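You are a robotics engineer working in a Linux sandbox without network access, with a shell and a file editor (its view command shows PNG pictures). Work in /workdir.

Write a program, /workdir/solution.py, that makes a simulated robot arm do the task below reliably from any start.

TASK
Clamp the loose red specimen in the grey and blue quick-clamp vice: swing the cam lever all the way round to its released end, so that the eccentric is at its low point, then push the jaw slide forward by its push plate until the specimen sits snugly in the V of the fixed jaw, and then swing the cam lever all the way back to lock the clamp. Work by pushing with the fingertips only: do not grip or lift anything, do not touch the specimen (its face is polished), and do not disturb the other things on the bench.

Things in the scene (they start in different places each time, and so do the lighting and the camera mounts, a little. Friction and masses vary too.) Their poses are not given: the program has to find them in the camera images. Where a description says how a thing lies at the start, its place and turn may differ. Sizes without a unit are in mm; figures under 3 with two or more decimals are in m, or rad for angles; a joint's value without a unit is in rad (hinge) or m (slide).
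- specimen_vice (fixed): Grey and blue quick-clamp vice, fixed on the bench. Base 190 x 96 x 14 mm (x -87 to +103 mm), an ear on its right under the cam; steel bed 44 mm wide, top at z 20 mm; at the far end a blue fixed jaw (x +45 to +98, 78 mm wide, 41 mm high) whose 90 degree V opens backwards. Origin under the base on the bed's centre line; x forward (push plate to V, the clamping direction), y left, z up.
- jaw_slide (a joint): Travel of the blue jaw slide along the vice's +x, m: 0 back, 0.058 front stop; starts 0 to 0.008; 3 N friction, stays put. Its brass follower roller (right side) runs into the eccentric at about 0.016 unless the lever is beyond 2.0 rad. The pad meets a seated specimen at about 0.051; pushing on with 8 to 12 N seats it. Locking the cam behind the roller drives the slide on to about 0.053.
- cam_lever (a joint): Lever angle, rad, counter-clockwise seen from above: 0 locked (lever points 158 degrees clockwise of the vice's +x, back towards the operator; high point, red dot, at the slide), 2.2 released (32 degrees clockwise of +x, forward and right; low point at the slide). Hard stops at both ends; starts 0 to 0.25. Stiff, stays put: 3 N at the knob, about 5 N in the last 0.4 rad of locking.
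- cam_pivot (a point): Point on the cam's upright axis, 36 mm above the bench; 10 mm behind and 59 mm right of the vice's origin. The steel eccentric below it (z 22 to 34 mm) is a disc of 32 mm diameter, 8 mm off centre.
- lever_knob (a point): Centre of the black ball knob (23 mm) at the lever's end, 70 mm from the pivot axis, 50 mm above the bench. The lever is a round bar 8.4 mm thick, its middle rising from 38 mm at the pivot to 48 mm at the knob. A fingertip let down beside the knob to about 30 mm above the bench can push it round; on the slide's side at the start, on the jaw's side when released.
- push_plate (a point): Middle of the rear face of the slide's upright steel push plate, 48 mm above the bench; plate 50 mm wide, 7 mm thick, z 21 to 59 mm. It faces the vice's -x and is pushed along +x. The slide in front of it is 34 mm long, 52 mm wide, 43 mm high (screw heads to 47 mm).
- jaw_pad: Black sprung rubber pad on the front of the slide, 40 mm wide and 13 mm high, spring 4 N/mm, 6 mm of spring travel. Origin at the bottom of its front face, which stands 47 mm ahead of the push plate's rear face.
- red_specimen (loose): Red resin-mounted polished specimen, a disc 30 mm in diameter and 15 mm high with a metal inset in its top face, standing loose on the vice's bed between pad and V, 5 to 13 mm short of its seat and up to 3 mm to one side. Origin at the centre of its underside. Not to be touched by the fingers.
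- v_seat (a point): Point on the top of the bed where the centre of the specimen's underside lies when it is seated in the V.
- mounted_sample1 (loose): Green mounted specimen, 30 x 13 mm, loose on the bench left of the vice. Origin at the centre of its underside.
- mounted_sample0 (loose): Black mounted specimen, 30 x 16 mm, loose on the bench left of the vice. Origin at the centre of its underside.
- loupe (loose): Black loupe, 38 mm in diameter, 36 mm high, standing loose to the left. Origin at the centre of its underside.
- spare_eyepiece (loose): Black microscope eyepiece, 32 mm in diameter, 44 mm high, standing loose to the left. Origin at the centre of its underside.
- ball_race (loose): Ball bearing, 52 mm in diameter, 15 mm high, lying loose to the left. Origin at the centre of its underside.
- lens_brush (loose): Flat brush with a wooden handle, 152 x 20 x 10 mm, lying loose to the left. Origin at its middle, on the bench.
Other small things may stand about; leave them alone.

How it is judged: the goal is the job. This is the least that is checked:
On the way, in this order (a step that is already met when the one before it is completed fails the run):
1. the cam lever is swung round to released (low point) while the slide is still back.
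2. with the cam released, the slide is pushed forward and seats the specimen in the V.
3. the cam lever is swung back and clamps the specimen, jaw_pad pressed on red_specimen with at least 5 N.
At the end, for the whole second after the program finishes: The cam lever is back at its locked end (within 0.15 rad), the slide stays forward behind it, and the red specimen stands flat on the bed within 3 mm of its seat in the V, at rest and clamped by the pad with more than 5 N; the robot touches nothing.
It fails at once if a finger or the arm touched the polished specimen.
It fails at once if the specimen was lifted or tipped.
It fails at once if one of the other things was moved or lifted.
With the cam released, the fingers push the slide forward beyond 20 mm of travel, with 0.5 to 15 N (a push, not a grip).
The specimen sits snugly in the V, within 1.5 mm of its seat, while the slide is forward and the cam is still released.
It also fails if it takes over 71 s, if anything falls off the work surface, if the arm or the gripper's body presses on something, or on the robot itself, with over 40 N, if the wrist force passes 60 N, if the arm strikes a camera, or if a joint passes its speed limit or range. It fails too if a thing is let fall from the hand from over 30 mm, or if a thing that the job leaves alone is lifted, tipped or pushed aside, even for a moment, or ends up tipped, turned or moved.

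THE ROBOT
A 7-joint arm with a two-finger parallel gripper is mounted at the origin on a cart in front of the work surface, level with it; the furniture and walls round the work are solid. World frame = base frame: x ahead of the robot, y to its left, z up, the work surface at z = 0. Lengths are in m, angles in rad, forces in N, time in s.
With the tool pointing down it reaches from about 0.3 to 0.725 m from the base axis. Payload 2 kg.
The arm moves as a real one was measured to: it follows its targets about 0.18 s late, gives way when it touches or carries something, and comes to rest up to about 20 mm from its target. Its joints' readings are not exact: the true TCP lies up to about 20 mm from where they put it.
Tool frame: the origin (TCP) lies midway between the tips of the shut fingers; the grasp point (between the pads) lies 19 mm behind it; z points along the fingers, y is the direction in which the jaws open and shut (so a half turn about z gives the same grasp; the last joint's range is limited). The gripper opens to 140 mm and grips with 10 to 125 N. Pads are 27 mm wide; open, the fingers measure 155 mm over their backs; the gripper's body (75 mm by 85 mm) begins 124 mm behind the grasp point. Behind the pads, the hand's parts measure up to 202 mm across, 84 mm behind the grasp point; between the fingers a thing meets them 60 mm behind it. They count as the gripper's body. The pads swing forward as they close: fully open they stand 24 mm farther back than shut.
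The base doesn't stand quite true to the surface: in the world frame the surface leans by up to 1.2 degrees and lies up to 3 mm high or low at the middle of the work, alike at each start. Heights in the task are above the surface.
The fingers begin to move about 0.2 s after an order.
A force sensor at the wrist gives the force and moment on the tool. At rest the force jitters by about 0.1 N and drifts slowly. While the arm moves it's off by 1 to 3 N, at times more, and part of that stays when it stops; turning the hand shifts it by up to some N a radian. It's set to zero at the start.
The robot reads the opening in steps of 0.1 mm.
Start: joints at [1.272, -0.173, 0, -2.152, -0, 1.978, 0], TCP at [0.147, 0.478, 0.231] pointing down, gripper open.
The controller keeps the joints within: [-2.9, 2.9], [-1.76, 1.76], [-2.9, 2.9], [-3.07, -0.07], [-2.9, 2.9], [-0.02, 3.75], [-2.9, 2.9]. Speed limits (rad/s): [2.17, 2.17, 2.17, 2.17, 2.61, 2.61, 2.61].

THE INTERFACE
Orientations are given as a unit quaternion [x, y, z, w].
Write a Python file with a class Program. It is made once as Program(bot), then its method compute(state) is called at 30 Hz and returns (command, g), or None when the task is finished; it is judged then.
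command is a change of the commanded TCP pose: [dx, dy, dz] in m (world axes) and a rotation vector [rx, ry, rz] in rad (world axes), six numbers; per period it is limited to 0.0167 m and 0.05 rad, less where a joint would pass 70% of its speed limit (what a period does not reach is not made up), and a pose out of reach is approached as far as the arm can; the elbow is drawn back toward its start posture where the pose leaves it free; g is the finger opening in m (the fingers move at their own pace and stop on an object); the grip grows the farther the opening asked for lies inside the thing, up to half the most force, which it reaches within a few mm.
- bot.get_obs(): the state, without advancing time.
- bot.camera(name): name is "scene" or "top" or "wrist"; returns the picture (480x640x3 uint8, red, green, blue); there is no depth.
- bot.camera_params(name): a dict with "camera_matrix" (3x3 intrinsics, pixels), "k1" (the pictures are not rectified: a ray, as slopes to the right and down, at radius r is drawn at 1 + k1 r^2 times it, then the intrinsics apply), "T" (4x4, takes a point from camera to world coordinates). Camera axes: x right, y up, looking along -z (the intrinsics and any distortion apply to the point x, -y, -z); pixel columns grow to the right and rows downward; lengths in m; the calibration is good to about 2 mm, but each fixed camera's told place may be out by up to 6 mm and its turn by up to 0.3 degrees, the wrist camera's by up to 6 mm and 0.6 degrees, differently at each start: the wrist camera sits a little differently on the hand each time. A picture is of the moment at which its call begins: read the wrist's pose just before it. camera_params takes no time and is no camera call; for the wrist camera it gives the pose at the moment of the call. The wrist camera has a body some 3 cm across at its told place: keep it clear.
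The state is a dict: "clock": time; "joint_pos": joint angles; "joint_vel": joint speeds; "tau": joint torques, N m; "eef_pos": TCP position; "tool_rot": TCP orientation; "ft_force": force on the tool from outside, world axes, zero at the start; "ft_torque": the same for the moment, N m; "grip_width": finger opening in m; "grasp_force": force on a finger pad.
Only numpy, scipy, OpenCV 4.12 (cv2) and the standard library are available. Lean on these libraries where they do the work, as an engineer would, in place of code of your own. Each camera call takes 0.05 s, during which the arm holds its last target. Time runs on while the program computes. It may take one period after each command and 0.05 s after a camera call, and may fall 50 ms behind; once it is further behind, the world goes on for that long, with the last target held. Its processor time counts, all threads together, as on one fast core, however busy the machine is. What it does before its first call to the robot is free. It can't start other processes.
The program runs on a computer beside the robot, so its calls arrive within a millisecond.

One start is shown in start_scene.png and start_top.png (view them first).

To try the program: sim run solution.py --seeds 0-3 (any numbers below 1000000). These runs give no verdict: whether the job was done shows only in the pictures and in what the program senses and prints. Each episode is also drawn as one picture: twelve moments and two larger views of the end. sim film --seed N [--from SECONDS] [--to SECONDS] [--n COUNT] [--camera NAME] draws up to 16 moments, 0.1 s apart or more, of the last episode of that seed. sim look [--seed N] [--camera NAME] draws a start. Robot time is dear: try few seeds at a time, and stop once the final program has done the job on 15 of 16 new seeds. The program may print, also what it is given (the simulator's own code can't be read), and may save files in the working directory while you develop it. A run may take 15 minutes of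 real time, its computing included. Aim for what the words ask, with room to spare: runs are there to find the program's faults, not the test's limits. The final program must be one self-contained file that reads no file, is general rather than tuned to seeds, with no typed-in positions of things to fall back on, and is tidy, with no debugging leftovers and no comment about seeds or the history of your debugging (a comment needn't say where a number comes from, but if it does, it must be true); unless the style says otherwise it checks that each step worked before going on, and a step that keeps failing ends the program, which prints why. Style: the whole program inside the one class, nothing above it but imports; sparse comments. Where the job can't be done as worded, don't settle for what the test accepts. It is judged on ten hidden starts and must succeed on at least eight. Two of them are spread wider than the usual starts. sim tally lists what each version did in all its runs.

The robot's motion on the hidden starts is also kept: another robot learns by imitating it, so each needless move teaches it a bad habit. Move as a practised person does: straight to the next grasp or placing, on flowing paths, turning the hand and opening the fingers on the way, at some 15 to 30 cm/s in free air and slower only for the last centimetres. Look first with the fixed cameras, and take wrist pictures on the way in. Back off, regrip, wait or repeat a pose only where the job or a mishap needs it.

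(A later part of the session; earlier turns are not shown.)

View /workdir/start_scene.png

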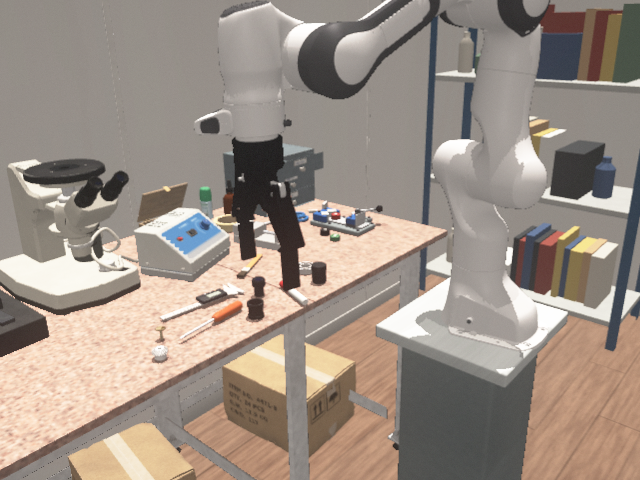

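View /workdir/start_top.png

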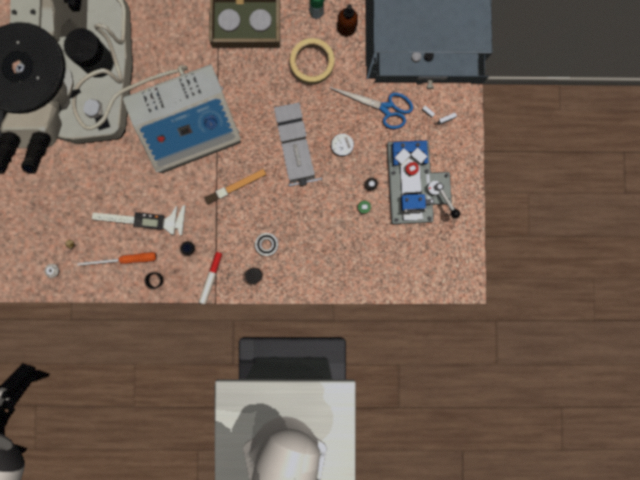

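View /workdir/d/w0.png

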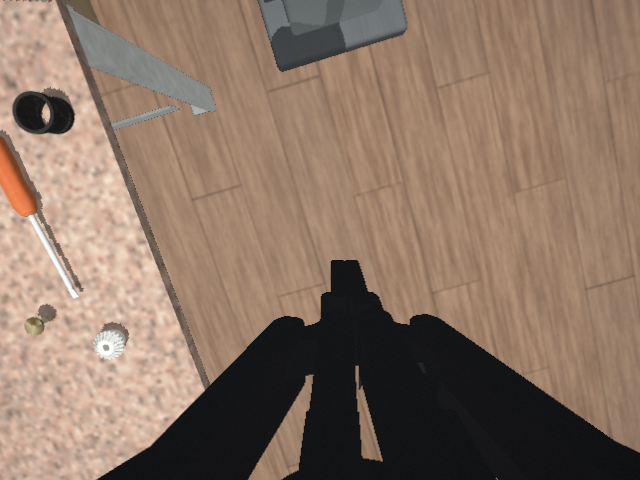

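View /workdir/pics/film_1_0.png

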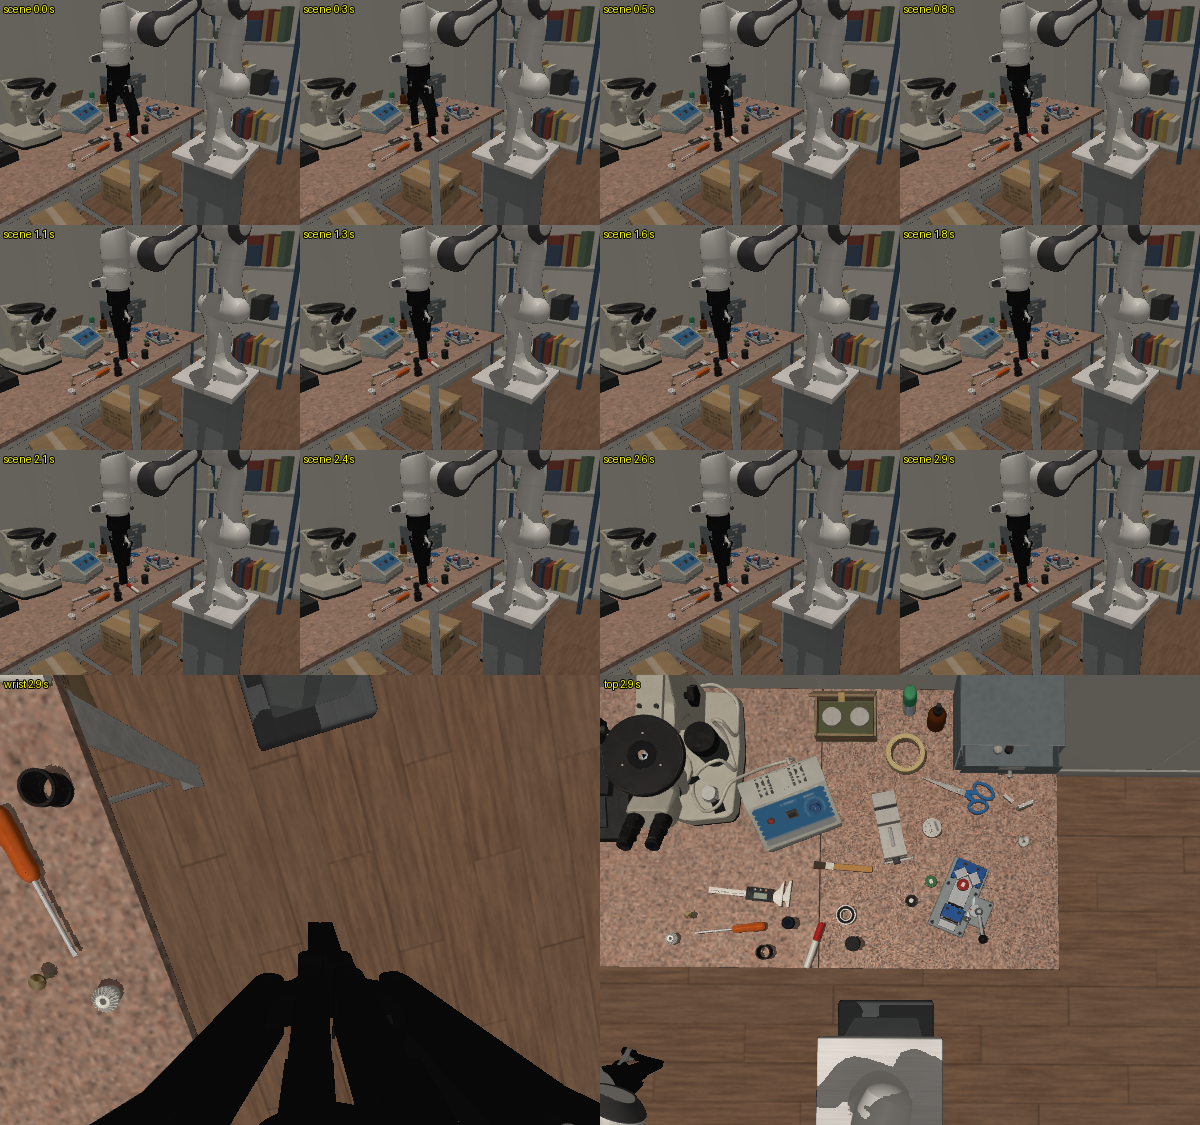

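```bash
cd /workdir; python3 -c "
import cv2,numpy as np
c=[(380,230),(390,235),(390,212),(385,228),(412,215),(355,208)]
im=[cv2.resize(cv2.imread(f'pics/look_{i+1}.png')[y-65:y+65,x-65:x+65],None,fx=4,fy=4,interpolation=cv2.INTER_CUBIC) for i,(x,y) in enumerate(c)]
cv2.imwrite('m.png',np.vstack([np.hstack(im[:3]),np.hstack(im[3:])]))"
```

View /workdir/m.png

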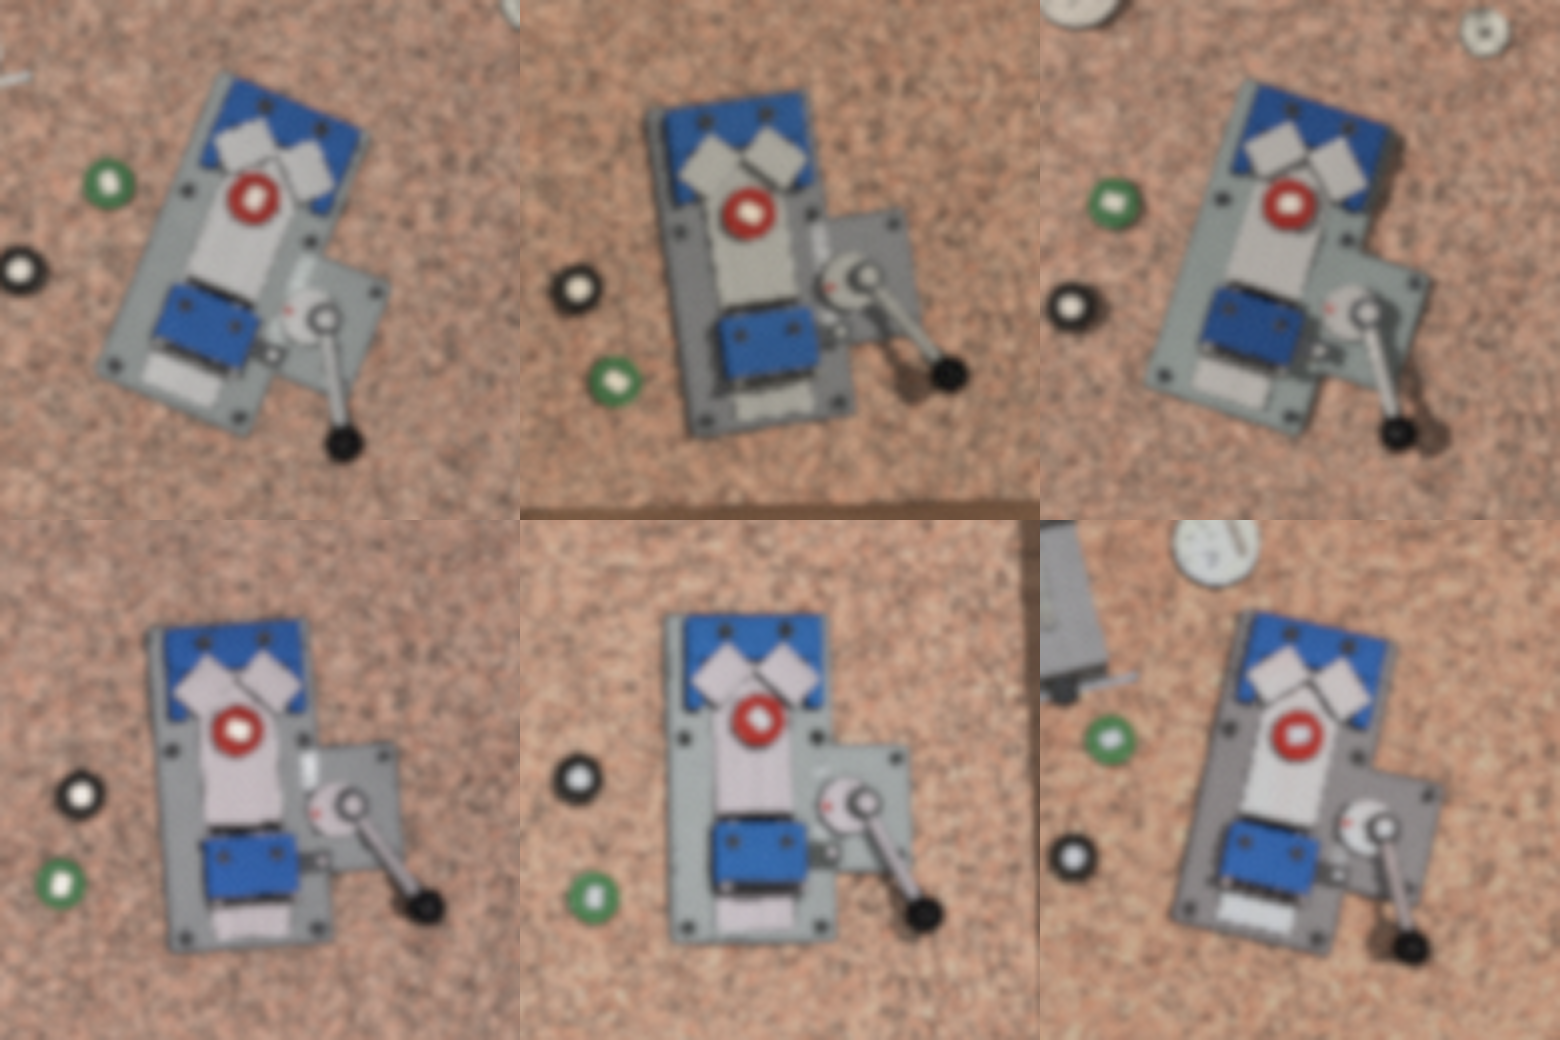

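```bash
cd /workdir; cat > p1.py <<'E'
import numpy as np, cv2, pickle, time
from scipy.spatial.transform import Rotation as R
def proj(P,c):
    T=np.array(c['T']);K=c['camera_matrix'];q=(P-T[:3,3])@T[:3,:3]
    xy=np.stack([q[...,0],-q[...,1]],-1)/-q[...,2:]
    xy=xy*(1+c['k1']*(xy**2).sum(-1,keepdims=True))
    return xy*[K[0,0],K[1,1]]+K[:2,2]
def rot(y): return R.from_euler('z',y)*R.from_euler('x',np.pi)
class Program:
    def __init__(s,bot):
        s.bot=bot; s.log=[]; s.pics=[]
        np.set_printoptions(precision=4,suppress=True)
        s.st=bot.get_obs(); s.g=s.run()
    def snap(s,n):
        o=s.bot.get_obs();c=s.bot.camera_params(n);im=s.bot.camera(n);s.pics.append((n,o,c,im));return im,c
    def move(s,p,y,T,snap=0):
        p0,y0=s.p.copy(),s.y;n=int(T*30)
        for i in range(1,n+1):
            u=i/n;u=u*u*(3-2*u);pn=p0+(p-p0)*u;yn=y0+(y-y0)*u
            d=np.r_[pn-s.p,0,0,yn-s.y];s.p,s.y=pn,yn
            if snap and i%snap==0: s.snap('wrist')
            yield d
    def run(s):
        im,c=s.snap('top'); s.snap('wrist')
        X,Y=np.meshgrid(np.arange(.3,.75,.002),np.arange(-.45,.1,.002),indexing='ij')
        uv=proj(np.stack([X,Y,0*X+.04],-1),c).astype(np.float32)
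        r=cv2.remap(im,uv[...,0],uv[...,1],1).astype(np.float32);r/=r.sum(-1,keepdims=True)+20
        red=cv2.blur((r[...,0]>.55).astype(np.float32),(15,15));blue=(r[...,2]>.45).astype(np.float32)
        i,j=np.unravel_index((red*cv2.blur(blue,(61,61))).argmax(),red.shape)
        def sc(a):
            return sum(cv2.blur(blue,(9,9))[int(i+d*np.cos(a)-e*np.sin(a)),int(j+d*np.sin(a)+e*np.cos(a))] for d in(-40,-35,22) for e in(-12,-8,8,12))
        A=np.radians(np.arange(-50,50,2));a=A[np.argmax([sc(a) for a in A])]
        Rv=R.from_euler('z',a).as_matrix();o=np.array([X[i,j],Y[i,j],0])-Rv@[.04,0,0]
        print(o,np.degrees(a))
        W=lambda *p:o+Rv@np.array(p)
        s.p=s.st['eef_pos'].copy();m=R.from_quat(s.st['tool_rot']).as_matrix();s.y=np.arctan2(m[1,0],m[0,0])
        yield from s.move(W(-.085,-.06,.17),a-np.radians(148),4.5)
        for k in range(30): yield np.zeros(6)
        s.snap('wrist');s.snap('top')
        for p,y in [((-.085,-.06,.11),-148),((-.01,-.13,.11),-90),((.06,-.09,.11),-40),((-.08,0,.11),-90),((-.02,0,.11),-90)]:
            yield from s.move(W(*p),a+np.radians(y),1.2,18)
            for k in range(20): yield np.zeros(6)
            s.snap('wrist')
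        s.snap('top')
        pickle.dump((s.log,s.pics,o,a),open('d/p1_%d.pk'%int(o[0]*1e4),'wb'))
    def compute(s,st):
        s.st=st
        d=next(s.g,None)
        if d is None: return None
        s.log.append((st,s.p.copy(),s.y))
        return d,0.0
E
sim run p1.py --seeds 0-1; ls d
```

```text
seed 0: ran (17.13 s)
  peaks (forces smoothed over 0.04 s; joint_speed as a share of its limit): {'wrist_N': 1.06, 'joint_speed': 0.5}
  printed:
    [ 0.2743 -0.4194  0.    ] -50.0
seed 1: ran (17.13 s)
  peaks (forces smoothed over 0.04 s; joint_speed as a share of its limit): {'wrist_N': 1.05, 'joint_speed': 0.46}
  printed:
    [ 0.444  -0.2374  0.    ] 2.0
seed 0 drawn, picture: /workdir/pics/film_3_0.png
seed 1 drawn, picture: /workdir/pics/film_3_1.png
2 run
p1_2742.pk
p1_4440.pk
w0.png
```

```bash
cd /workdir; cat > v.py <<'E'
import pickle,sys,cv2,numpy as np
np.set_printoptions(precision=4,suppress=True,linewidth=160)
log,pics,o,a=pickle.load(open(sys.argv[1],'rb'))
w=[p[3][...,::-1] for p in pics if p[0]=='wrist'][1:]
print(len(w))
w=[w[i] for i in (0,3,6,9,12,15)]
cv2.imwrite('m.png',np.vstack([np.hstack(w[:3]),np.hstack(w[3:])]))
from scipy.spatial.transform import Rotation as R
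for st,p,y in log[::8]:
    m=R.from_quat(st['tool_rot']).as_matrix()
    print('%.2f'%st['clock'],p,((st['eef_pos']-p)*1e3).round(1),round(np.degrees(np.arctan2(m[1,0],m[0,0])-y),1),m[:2,2],st['ft_force'].round(1),st['joint_pos'][6].round(2))
E
python3 v.py d/p1_4440.pk
```

View /workdir/m.png

```text
16
0.00 [0.1472 0.4775 0.229 ] [-0.   0.1  0. ] 0.0 [-0.0012 -0.004 ] [0. 0. 0.] -0.0
0.37 [0.1498 0.4677 0.2282] [-2.7  9.9  0.7] 2.8 [-0.0013 -0.0041] [ 0.   0.1 -0.3] -0.0
0.63 [0.1564 0.4437 0.2264] [-6.4 27.5 -1.5] 6.8 [-0.0045 -0.0123] [-0.4  0.9 -0.8] 0.04
0.90 [0.1664 0.4075 0.2236] [-7.5 39.8 -1.7] 9.7 [-0.0094 -0.0195] [-0.1  1.   0. ] 0.13
1.17 [0.1792 0.3609 0.2201] [-9.3 48.8  0.8] 12.1 [-0.0139 -0.0189] [-1.3 -0.2 -1.2] 0.27
1.43 [0.1944 0.306  0.216 ] [-10.4  57.1   2. ] 14.0 [-0.0174 -0.013 ] [ 1.9  1.7 -1.5] 0.43
1.70 [0.2112 0.2446 0.2113] [-9.  63.5  2.3] 15.6 [-0.0149 -0.0061] [-1.3 -0.3 -0.6] 0.6
1.97 [0.2294 0.1787 0.2063] [-8.8 64.5  3.6] 16.7 [-0.0161 -0.0063] [-0.5  1.9  0.5] 0.76
2.23 [0.2482 0.1103 0.2011] [-8.6 63.7  4.6] 17.4 [-0.0146 -0.0029] [ 1.9  1.  -0.9] 0.91
2.50 [0.2672 0.0412 0.1959] [-8.3 61.9  5. ] 17.6 [-0.0069  0.0029] [0.5 1.3 0.1] 1.04
2.77 [ 0.2858 -0.0265  0.1908] [-12.2  58.    5.5] 17.3 [-0.0052  0.0043] [-1.1  0.6  0.8] 1.16
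3.03 [ 0.3036 -0.0909  0.1859] [-21.2  57.    4.6] 16.6 [0.0017 0.0101] [-0.  -0.2 -0.5] 1.27
3.30 [ 0.3198 -0.1501  0.1814] [-22.   56.2   4.2] 15.4 [0.0128 0.0105] [-0.5  1.4 -0.8] 1.4
3.57 [ 0.3342 -0.2021  0.1774] [-21.5  47.6   4.3] 13.8 [ 0.0077 -0.0031] [-1.5  0.3 -1.6] 1.52
3.83 [ 0.346  -0.2451  0.1742] [-20.6  39.6   3.2] 11.7 [-0.0018 -0.0066] [-0.4  0.8 -0.6] 1.65
4.10 [ 0.3547 -0.277   0.1718] [-18.5  30.7   1.7] 9.0 [-0.0084 -0.003 ] [-0.5  0.7 -0.2] 1.75
4.37 [ 0.3599 -0.2959  0.1703] [-16.   19.   -0.2] 5.8 [-0.0131  0.0013] [0.6 0.2 1.3] 1.83
4.63 [ 0.3612 -0.3003  0.17  ] [-12.6   6.2  -2.1] 2.4 [-0.0178  0.0035] [0.8 0.4 0.1] 1.88
4.90 [ 0.3612 -0.3003  0.17  ] [-10.3   2.7  -2.9] 1.4 [-0.0203  0.0037] [0.  0.7 0.2] 1.88
5.17 [ 0.3612 -0.3003  0.17  ] [-10.    2.9  -2.4] 1.2 [-0.02    0.0029] [-0.1  0.8  0.2] 1.88
5.43 [ 0.3612 -0.3003  0.17  ] [-9.9  2.8 -2. ] 1.0 [-0.0197  0.0021] [-0.   0.8  0.2] 1.88
5.80 [ 0.3612 -0.3003  0.1679] [-9.9  2.8  0.1] 0.8 [-0.0203  0.0015] [-0.2  0.8  0.3] 1.88
6.07 [ 0.3612 -0.3003  0.1544] [-9.4  2.4 11.7] 0.7 [-0.0211  0.0017] [0.  0.6 0.8] 1.88
6.38 [ 0.3612 -0.3003  0.135 ] [-6.2 -0.3 15.5] 0.4 [-0.0224  0.0004] [-0.5  0.8 -0.4] 1.88
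6.65 [ 0.3612 -0.3003  0.1176] [-5.9 -0.5 15.5] 0.3 [-0.0245  0.0011] [0.  0.4 0.1] 1.88
6.92 [ 0.3612 -0.3003  0.11  ] [-6.2 -0.2  6.7] 0.1 [-0.0258  0.0015] [-0.7  1.1 -0.5] 1.88
7.23 [ 0.3612 -0.3003  0.11  ] [-6.5 -0.1  0.3] 0.0 [-0.0281  0.0027] [-0.2  0.5  0. ] 1.88
7.50 [ 0.3612 -0.3003  0.11  ] [-6.3 -0.1  0.4] -0.0 [-0.0278  0.0025] [-0.3  0.6  0.2] 1.88
7.82 [ 0.3638 -0.3026  0.11  ] [-9.   2.2  0.5] -2.1 [-0.0278  0.0023] [-0.3  0.6  0.3] 1.88
8.08 [ 0.3812 -0.3178  0.11  ] [-24.2  16.2   0.3] -11.3 [-0.024  -0.0006] [-1.   1.4  0.2] 1.82
8.40 [ 0.4063 -0.3396  0.11  ] [-28.3  20.2   2.4] -13.0 [-0.0118 -0.0071] [0.9 0.4 0.9] 1.51
8.67 [ 0.4288 -0.3592  0.11  ] [-27.5  18.4   0.6] -14.3 [-0.0049 -0.015 ] [-1.1  1.1 -0.6] 1.23
8.93 [ 0.4386 -0.3677  0.11  ] [-12.8   5.2  -1.3] -6.6 [ 0.0044 -0.0247] [-0.9  0.7 -1.2] 0.96
9.25 [ 0.4386 -0.3677  0.11  ] [-2.5 -3.5 -4.2] -1.0 [ 0.0017 -0.0242] [0.1 0.7 0. ] 0.86
9.52 [ 0.4386 -0.3677  0.11  ] [-1.7 -3.3 -3.8] -0.7 [ 0.0019 -0.0234] [-0.5  0.7  0.1] 0.86
9.83 [ 0.4409 -0.3662  0.11  ] [-4.  -4.6 -3.8] -2.4 [ 0.0023 -0.0228] [-0.5  0.7  0.1] 0.86
10.10 [ 0.4563 -0.3567  0.11  ] [-15.6 -10.9  -3.1] -10.1 [ 0.004  -0.0219] [ 0.1  0.2 -0.1] 0.8
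10.42 [ 0.4785 -0.3429  0.11  ] [-16.3  -9.4  -1.9] -11.6 [ 0.0099 -0.0178] [-0.4  0.7 -0.2] 0.59
10.68 [ 0.4985 -0.3306  0.11  ] [-17.2  -9.5  -2.4] -12.8 [ 0.014  -0.0122] [-1.1 -0.7  0.3] 0.39
10.95 [ 0.5071 -0.3252  0.11  ] [-6.5 -2.4 -2.5] -6.2 [ 0.0187 -0.0051] [0.2 1.2 0.9] 0.2
11.27 [ 0.5071 -0.3252  0.11  ] [ 0.8  0.8 -3.3] -1.4 [ 0.0192 -0.0024] [-0.4 -0.1 -0.2] 0.12
11.53 [ 0.5071 -0.3252  0.11  ] [ 1.   0.7 -3.2] -1.2 [ 0.0191 -0.0022] [-0.3 -0.1 -0.1] 0.12
11.85 [ 0.5022 -0.3223  0.11  ] [ 6.3 -1.6 -3.1] 0.6 [ 0.0191 -0.0022] [-0.6 -0.1  0. ] 0.12
12.12 [ 0.47   -0.3032  0.11  ] [ 34.9 -21.3  -4.7] 9.9 [ 0.0137 -0.0014] [ 0.9  0.3 -0.4] 0.15
12.43 [ 0.4237 -0.2757  0.11  ] [ 39.5 -26.8  -9.2] 11.8 [-0.0227  0.0124] [-0.7 -0.4 -0.2] 0.39
12.70 [ 0.3821 -0.2509  0.11  ] [ 39.9 -27.7  -4.9] 12.9 [-0.0302  0.0115] [-0.8  0.1  2.2] 0.63
12.97 [ 0.3641 -0.2402  0.11  ] [ 16.7 -13.2  -3.9] 6.4 [-0.035   0.0098] [-0.7  1.2  0.9] 0.85
13.28 [ 0.3641 -0.2402  0.11  ] [-1.9 -1.3 -1.3] 1.7 [-0.0286  0.0048] [-0.2  1.3  0.1] 0.93
13.55 [ 0.3641 -0.2402  0.11  ] [-2.5 -1.4 -1.6] 1.4 [-0.0272  0.0045] [-0.1  0.8  0.2] 0.93
13.87 [ 0.3661 -0.2401  0.11  ] [-4.8 -1.9 -1.6] 1.3 [-0.027   0.0047] [ 0.   0.8 -0. ] 0.93
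14.13 [ 0.3796 -0.2396  0.11  ] [-17.2  -2.9  -1.4] 1.2 [-0.0242  0.0029] [-0.4  0.6 -0. ] 0.94
14.45 [ 0.399 -0.239  0.11 ] [-26.1  -1.4   0.6] 1.1 [-0.0159 -0.0029] [-1.1  1.4 -0.3] 0.96
14.72 [ 0.4165 -0.2384  0.11  ] [-27.1  -1.2   1. ] 1.1 [-0.0133 -0.005 ] [-0.5  0.5  0.2] 0.98
14.98 [ 0.424  -0.2381  0.11  ] [-17.2  -1.4  -0.1] 1.1 [-0.0114 -0.0051] [-0.   0.2  0.4] 0.99
15.30 [ 0.424  -0.2381  0.11  ] [-9.5 -2.  -1.8] 1.1 [-0.012  -0.0037] [-0.5  0.7 -0.5] 1.0
15.57 [ 0.424  -0.2381  0.11  ] [-9.2 -2.  -1.8] 1.1 [-0.0118 -0.0038] [-0.4  0.5 -0.3] 1.0
```

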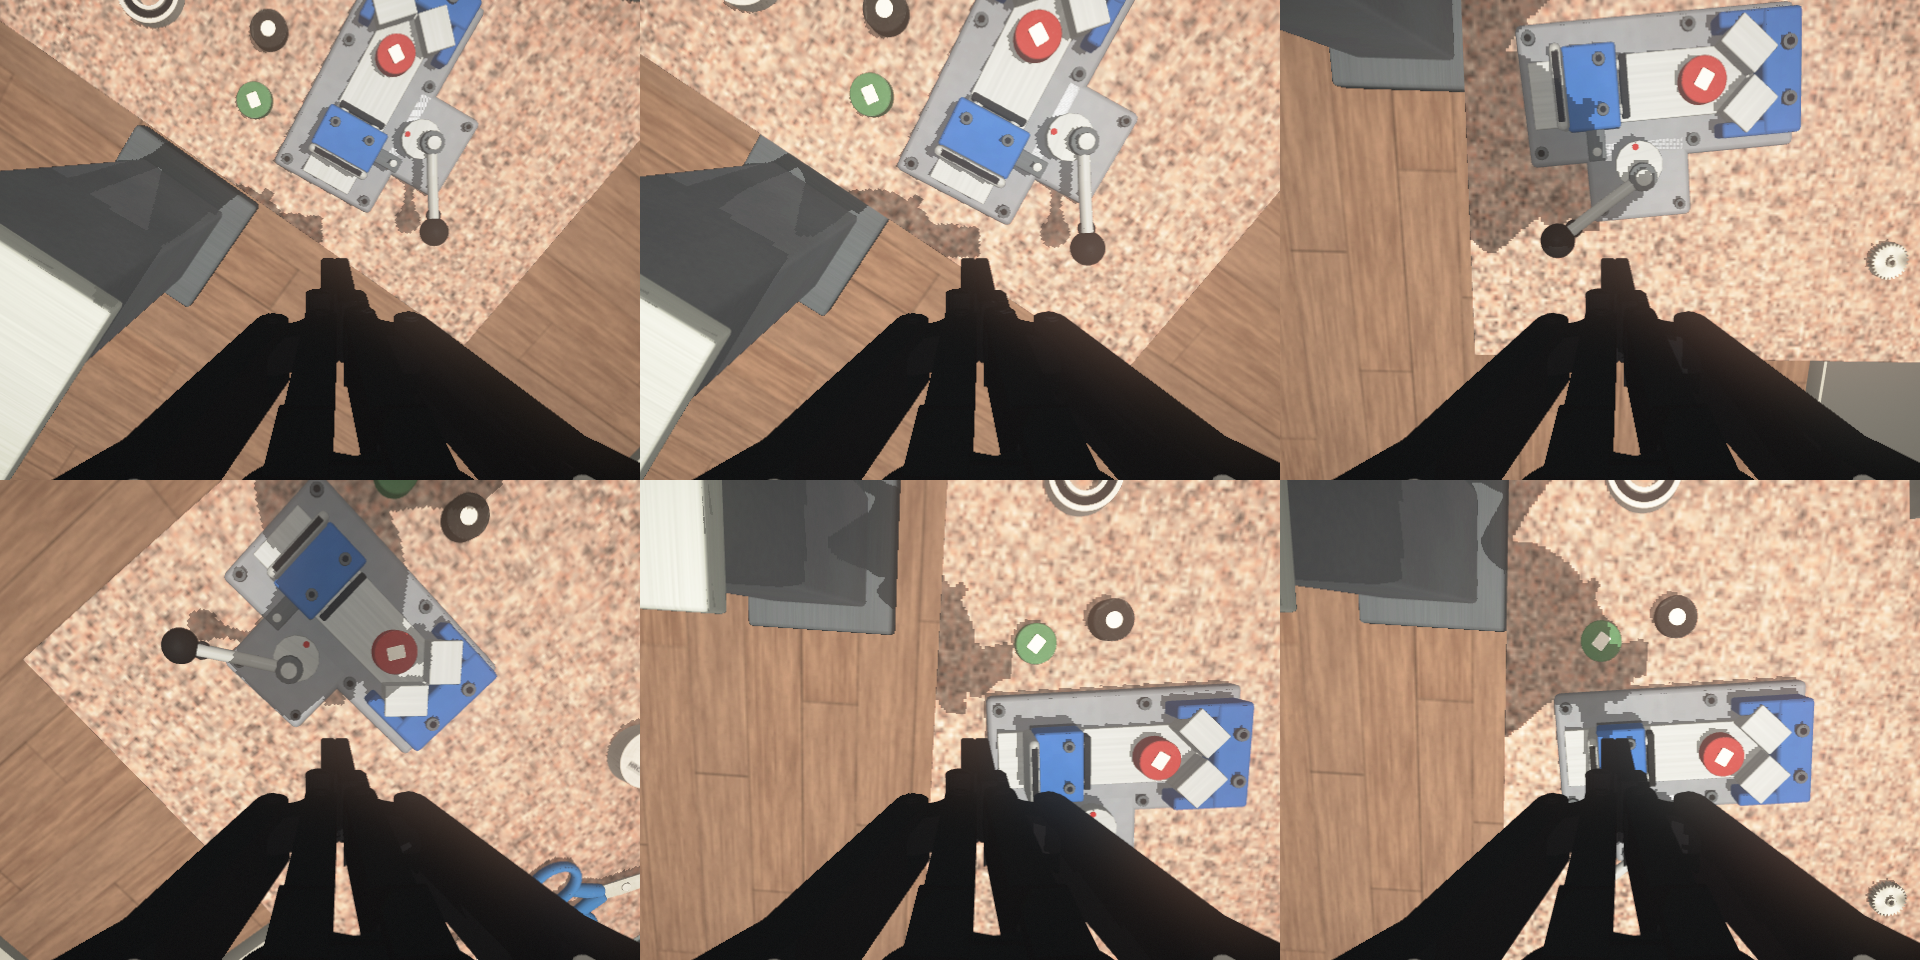

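```bash
cd /workdir; python3 -c "
import pickle,cv2,numpy as np
log,pics,o,a=pickle.load(open('d/p1_4440.pk','rb'))
w=[p[3][...,::-1] for p in pics if p[0]=='wrist'][1:]
cv2.imwrite('m.png',cv2.resize(w[6][0:280,220:540],None,fx=4,fy=4,interpolation=cv2.INTER_CUBIC))
cv2.imwrite('m2.png',cv2.resize(w[9][0:290,200:520],None,fx=4,fy=4,interpolation=cv2.INTER_CUBIC))
"
```

View /workdir/m.png

View /workdir/m2.png

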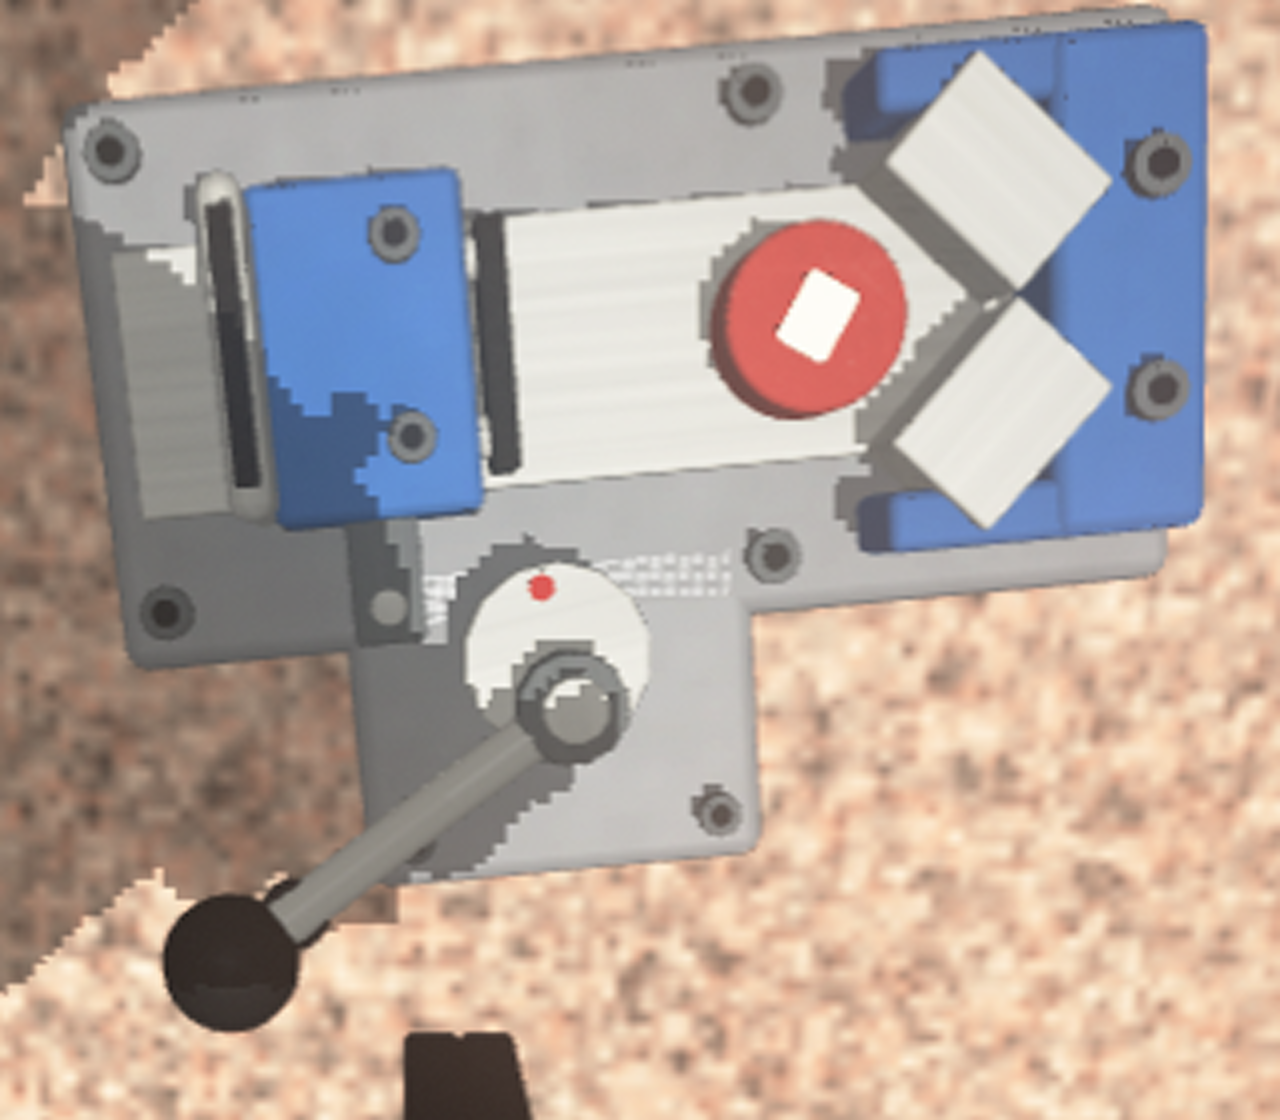

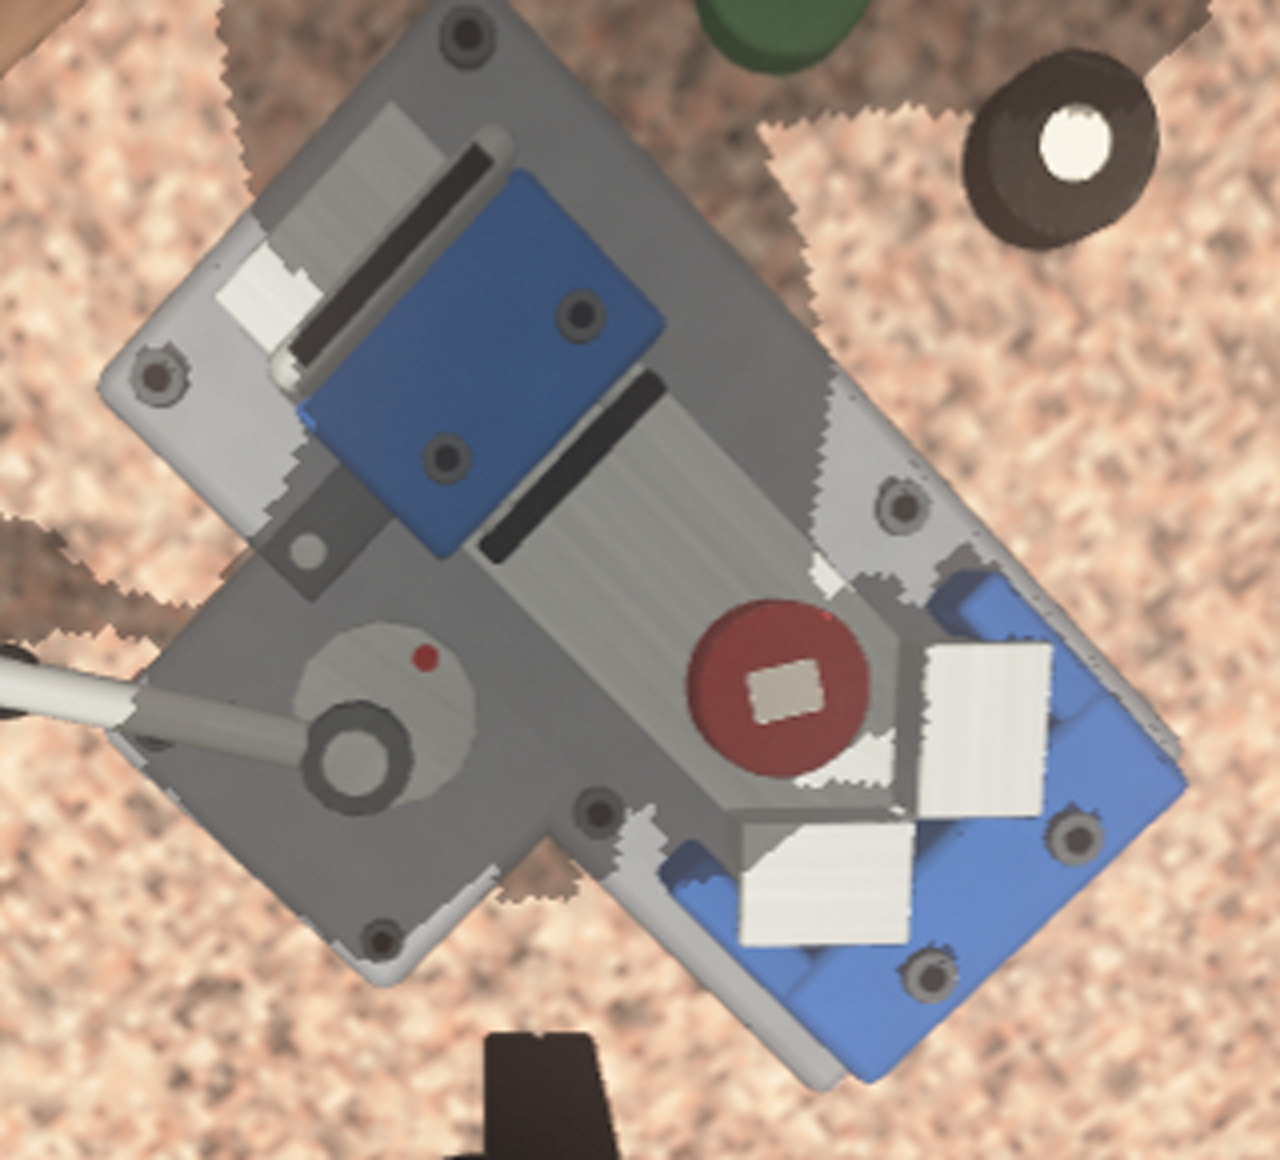

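```bash
cd /workdir; cat > ba.py <<'E'
import pickle,cv2,numpy as np
from scipy.optimize import least_squares as LS
from scipy.spatial.transform import Rotation as R
from p1 import proj
np.set_printoptions(precision=2,suppress=True,linewidth=160)
log,pics,o,a=pickle.load(open('d/p1_4440.pk','rb'))
w=[p for p in pics if p[0]=='wrist'][1:]
names='RL RR ML MR ear JL JR SL SR hub apex cL cR spec dot'.split()
A=(np.array([(110,151),(165,613),(755,91),(775,556),(720,816),(1163,162),(1163,389),(394,233),(412,436),(578,712),(1016,292),(1206,22),(1203,522),(816,316),(541,587)])+.5)/4-.5+[220,0]
B=(np.array([(467,34),(156,377),(904,508),(599,814),(381,942),(1078,839),(932,978),(581,315),(446,458),(353,762),(916,820),(1188,783),(870,1085),(785,690),(425,657)])+.5)/4-.5+[200,0]
P=np.array([LS(lambda p:np.r_[proj(p,w[6][2])-u,proj(p,w[9][2])-v],o).x for u,v in zip(A,B)])
print(P*1e3)
def dots(im):
    g=np.log(im.astype(np.float32).mean(2)+5)
    r=cv2.GaussianBlur(g,(0,0),3)-cv2.GaussianBlur(g,(0,0),1.6)
    ys,xs=np.nonzero((r==cv2.dilate(r,np.ones((7,7))))&(r>.08))
    out=[]
    for x,y in zip(xs,ys):
        if 1<x<638 and 1<y<478:
            out.append((x+.5*(r[y,x-1]-r[y,x+1])/(r[y,x-1]+r[y,x+1]-2*r[y,x]-1e-9),y+.5*(r[y-1,x]-r[y+1,x])/(r[y-1,x]+r[y+1,x]-2*r[y,x]-1e-9)))
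    return np.array(out)
obs=[]
for k,(n,st,c,im) in enumerate(w):
    D=dots(im);u=proj(P[:9],c)
    best=max(((np.exp(-np.min(((u[:,None]+[dx,dy]-D)**2).sum(-1),1)/8).sum(),dx,dy) for dx in range(-14,15) for dy in range(-14,15)))
    d=np.linalg.norm(u[:,None]+best[1:]-D,axis=-1)
    print(k,len(D),best,d.min(1))
    for i in range(9):
        if d[i].min()<3: obs.append((k,i,D[d[i].argmin()]))
for i in range(9,15): obs+= [(6,i,A[i]),(9,i,B[i])]
# hub and knob in other views
N=len(w)
def cam(k,x):
    c=dict(w[k][2]);T=c['T'].copy();T[:3,:3]=R.from_rotvec(x[3:]).as_matrix()@T[:3,:3];T[:3,3]+=x[:3];c['T']=T;return c
def f(x):
    Q=x[:45].reshape(-1,3);C=x[45:].reshape(-1,6);cs=[cam(k,C[k]) for k in range(N)]
    return np.r_[np.concatenate([(proj(Q[i],cs[k])-u)/.3 for k,i,u in obs]),(C/[.004,.004,.004,.01,.01,.01]).ravel()]
r=LS(f,np.r_[P.ravel(),np.zeros(6*N)],loss='soft_l1');print(np.std(r.fun[:2*len(obs)])*.3)
Q=r.x[:45].reshape(-1,3)*1e3;print(r.x[45:].reshape(-1,6)*1e3)
z=np.linalg.svd(Q[:4]-Q[:4].mean(0))[2][2];z*=np.sign(z[2]);x=Q[2]+Q[3]-Q[0]-Q[1];x-=z*(x@z);x/=np.linalg.norm(x);M=np.c_[x,np.cross(z,x),z]
V=(Q-Q[:4].mean(0))@M;V+=[-10-V[9,0],0,41-V[11:13,2].mean()];print(z)
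for n,v in zip(names,V):print(n,v)
E
python3 ba.py
```

```text
[[ 354.53 -216.9   -86.24]
 [ 366.34 -319.43  -81.77]
 [ 499.28 -201.45  -83.39]
 [ 510.77 -302.78  -81.24]
 [ 501.86 -365.15  -81.36]
 [ 579.63 -219.79  -52.04]
 [ 583.59 -265.3   -47.74]
 [ 419.67 -239.64  -40.39]
 [ 424.22 -279.45  -37.29]
 [ 459.94 -334.12  -25.2 ]
 [ 557.6  -244.16  -69.47]
 [ 583.29 -193.99  -47.89]
 [ 595.91 -292.15  -48.28]
 [ 511.99 -250.92  -62.77]
 [ 453.76 -310.25  -56.76]]
0 430 (np.float64(2.851725779119541), 5, 1) [ 3.27  2.38  4.19  3.46  4.48 46.98 38.41  1.69  0.4 ]
1 411 (np.float64(3.3641263054745654), 4, 2) [ 3.01  2.87  2.91  2.63  4.07 46.78 37.77  1.05  0.81]
2 405 (np.float64(6.706206198457764), 4, 0) [ 0.58  0.35  0.48  0.5   0.82 74.73 39.58  0.55  0.72]
3 399 (np.float64(6.647431439071186), 3, 0) [ 0.77  0.72  0.59  0.79  0.73 78.27 60.75  0.46  0.32]
4 354 (np.float64(7.791785856235828), 6, 3) [ 0.71  0.16  0.17  0.26  0.5  48.68  0.63  0.49  0.44]
5 329 (np.float64(8.821606721219107), 0, 0) [0.27 0.31 0.68 0.38 0.48 0.32 0.08 0.36 0.44]
6 332 (np.float64(8.610786741967166), -1, -3) [0.81 0.19 0.8  0.59 0.56 0.73 0.3  0.72 0.28]
7 345 (np.float64(8.425077467002277), 1, 1) [0.78 0.69 0.35 0.49 0.32 1.05 0.94 0.82 0.77]
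8 397 (np.float64(8.51253872577404), -2, 4) [0.07 0.23 0.41 1.78 0.44 0.59 0.47 0.47 0.29]
9 406 (np.float64(8.614148859005935), -2, 3) [0.66 0.16 0.53 0.94 0.88 0.63 0.61 0.13 0.1 ]
10 395 (np.float64(8.524980259414475), -3, 10) [0.83 0.86 0.16 0.03 0.21 0.75 0.41 1.04 0.81]
11 321 (np.float64(1.9328537874502842), 4, -9) [ 7.61  2.15  9.01 11.05  1.39  2.11  8.87  6.    9.58]
12 331 (np.float64(1.5265956481876575), 11, -12) [10.99  0.76  3.01 13.84 14.76  6.52  5.85  3.31 11.03]
13 331 (np.float64(1.9522056175729892), -8, -9) [11.62  2.24 16.18 25.18  4.64  0.47 14.82  2.79 12.48]
14 322 (np.float64(1.9638296932642607), -6, 4) [ 6.32 11.29  0.83  7.48 23.97  4.95 17.61 10.83  0.26]
15 333 (np.float64(2.6391118041724635), -6, -6) [ 8.75  0.38  8.15  2.81 16.24  3.37  7.6   5.02  0.11]
0.17398377075065616
[[ -0.43   3.36  16.79   2.87   2.82   0.84]
 [ -0.44   2.52  15.3    2.3    0.14  -0.49]
 [ -0.73   1.27   1.31   0.65  -0.25  -2.1 ]
 [ -0.82   1.32  -1.09  -0.51  -0.82  -2.77]
 [ -1.33   3.74  -0.21   1.34  -1.03  -2.53]
 [  0.75  -1.2   -0.28  -0.63  -0.38  -2.81]
 [  0.56  -2.37  -0.75  -3.59  -3.09  -3.86]
 [ -0.27   0.49  -0.44  -1.94  -1.31  -1.55]
 [ -0.22   1.3   -0.67   3.12   1.28  -2.46]
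 [ -0.22  -0.31  -1.02   4.86   0.3   -3.25]
 [ -1.55   5.4   -2.64   5.32   2.6   -1.33]
 [ -1.32 -11.46   4.94  -0.01   2.8    4.32]
 [ -3.69  -5.5    1.03 -22.36   9.28  -2.93]
 [  3.43 -15.55  -5.54   5.61 -15.12  22.22]
 [  3.72   1.25  -2.06   2.47  -6.44   0.33]
 [  5.07  -1.82  -1.57 -15.28   4.22  26.6 ]]
[0.04 0.03 1.  ]
RL [-97.54  50.51   8.5 ]
RR [-97.46 -50.51   8.8 ]
ML [46.83 50.87  8.8 ]
MR [ 46.74 -50.87   8.5 ]
ear [  30.43 -111.02    7.91]
JL [125.85  23.26  36.09]
JR [123.43 -23.03  40.89]
SL [-38.33  20.92  47.2 ]
SR [-38.47 -18.96  49.12]
hub [-10.   -77.28  62.09]
apex [98.91  1.36 22.46]
cL [132.49  49.02  39.7 ]
cR [131.19 -51.18  42.3 ]
spec [52.71 -0.23 27.28]
dot [-12.22 -52.19  32.73]
```

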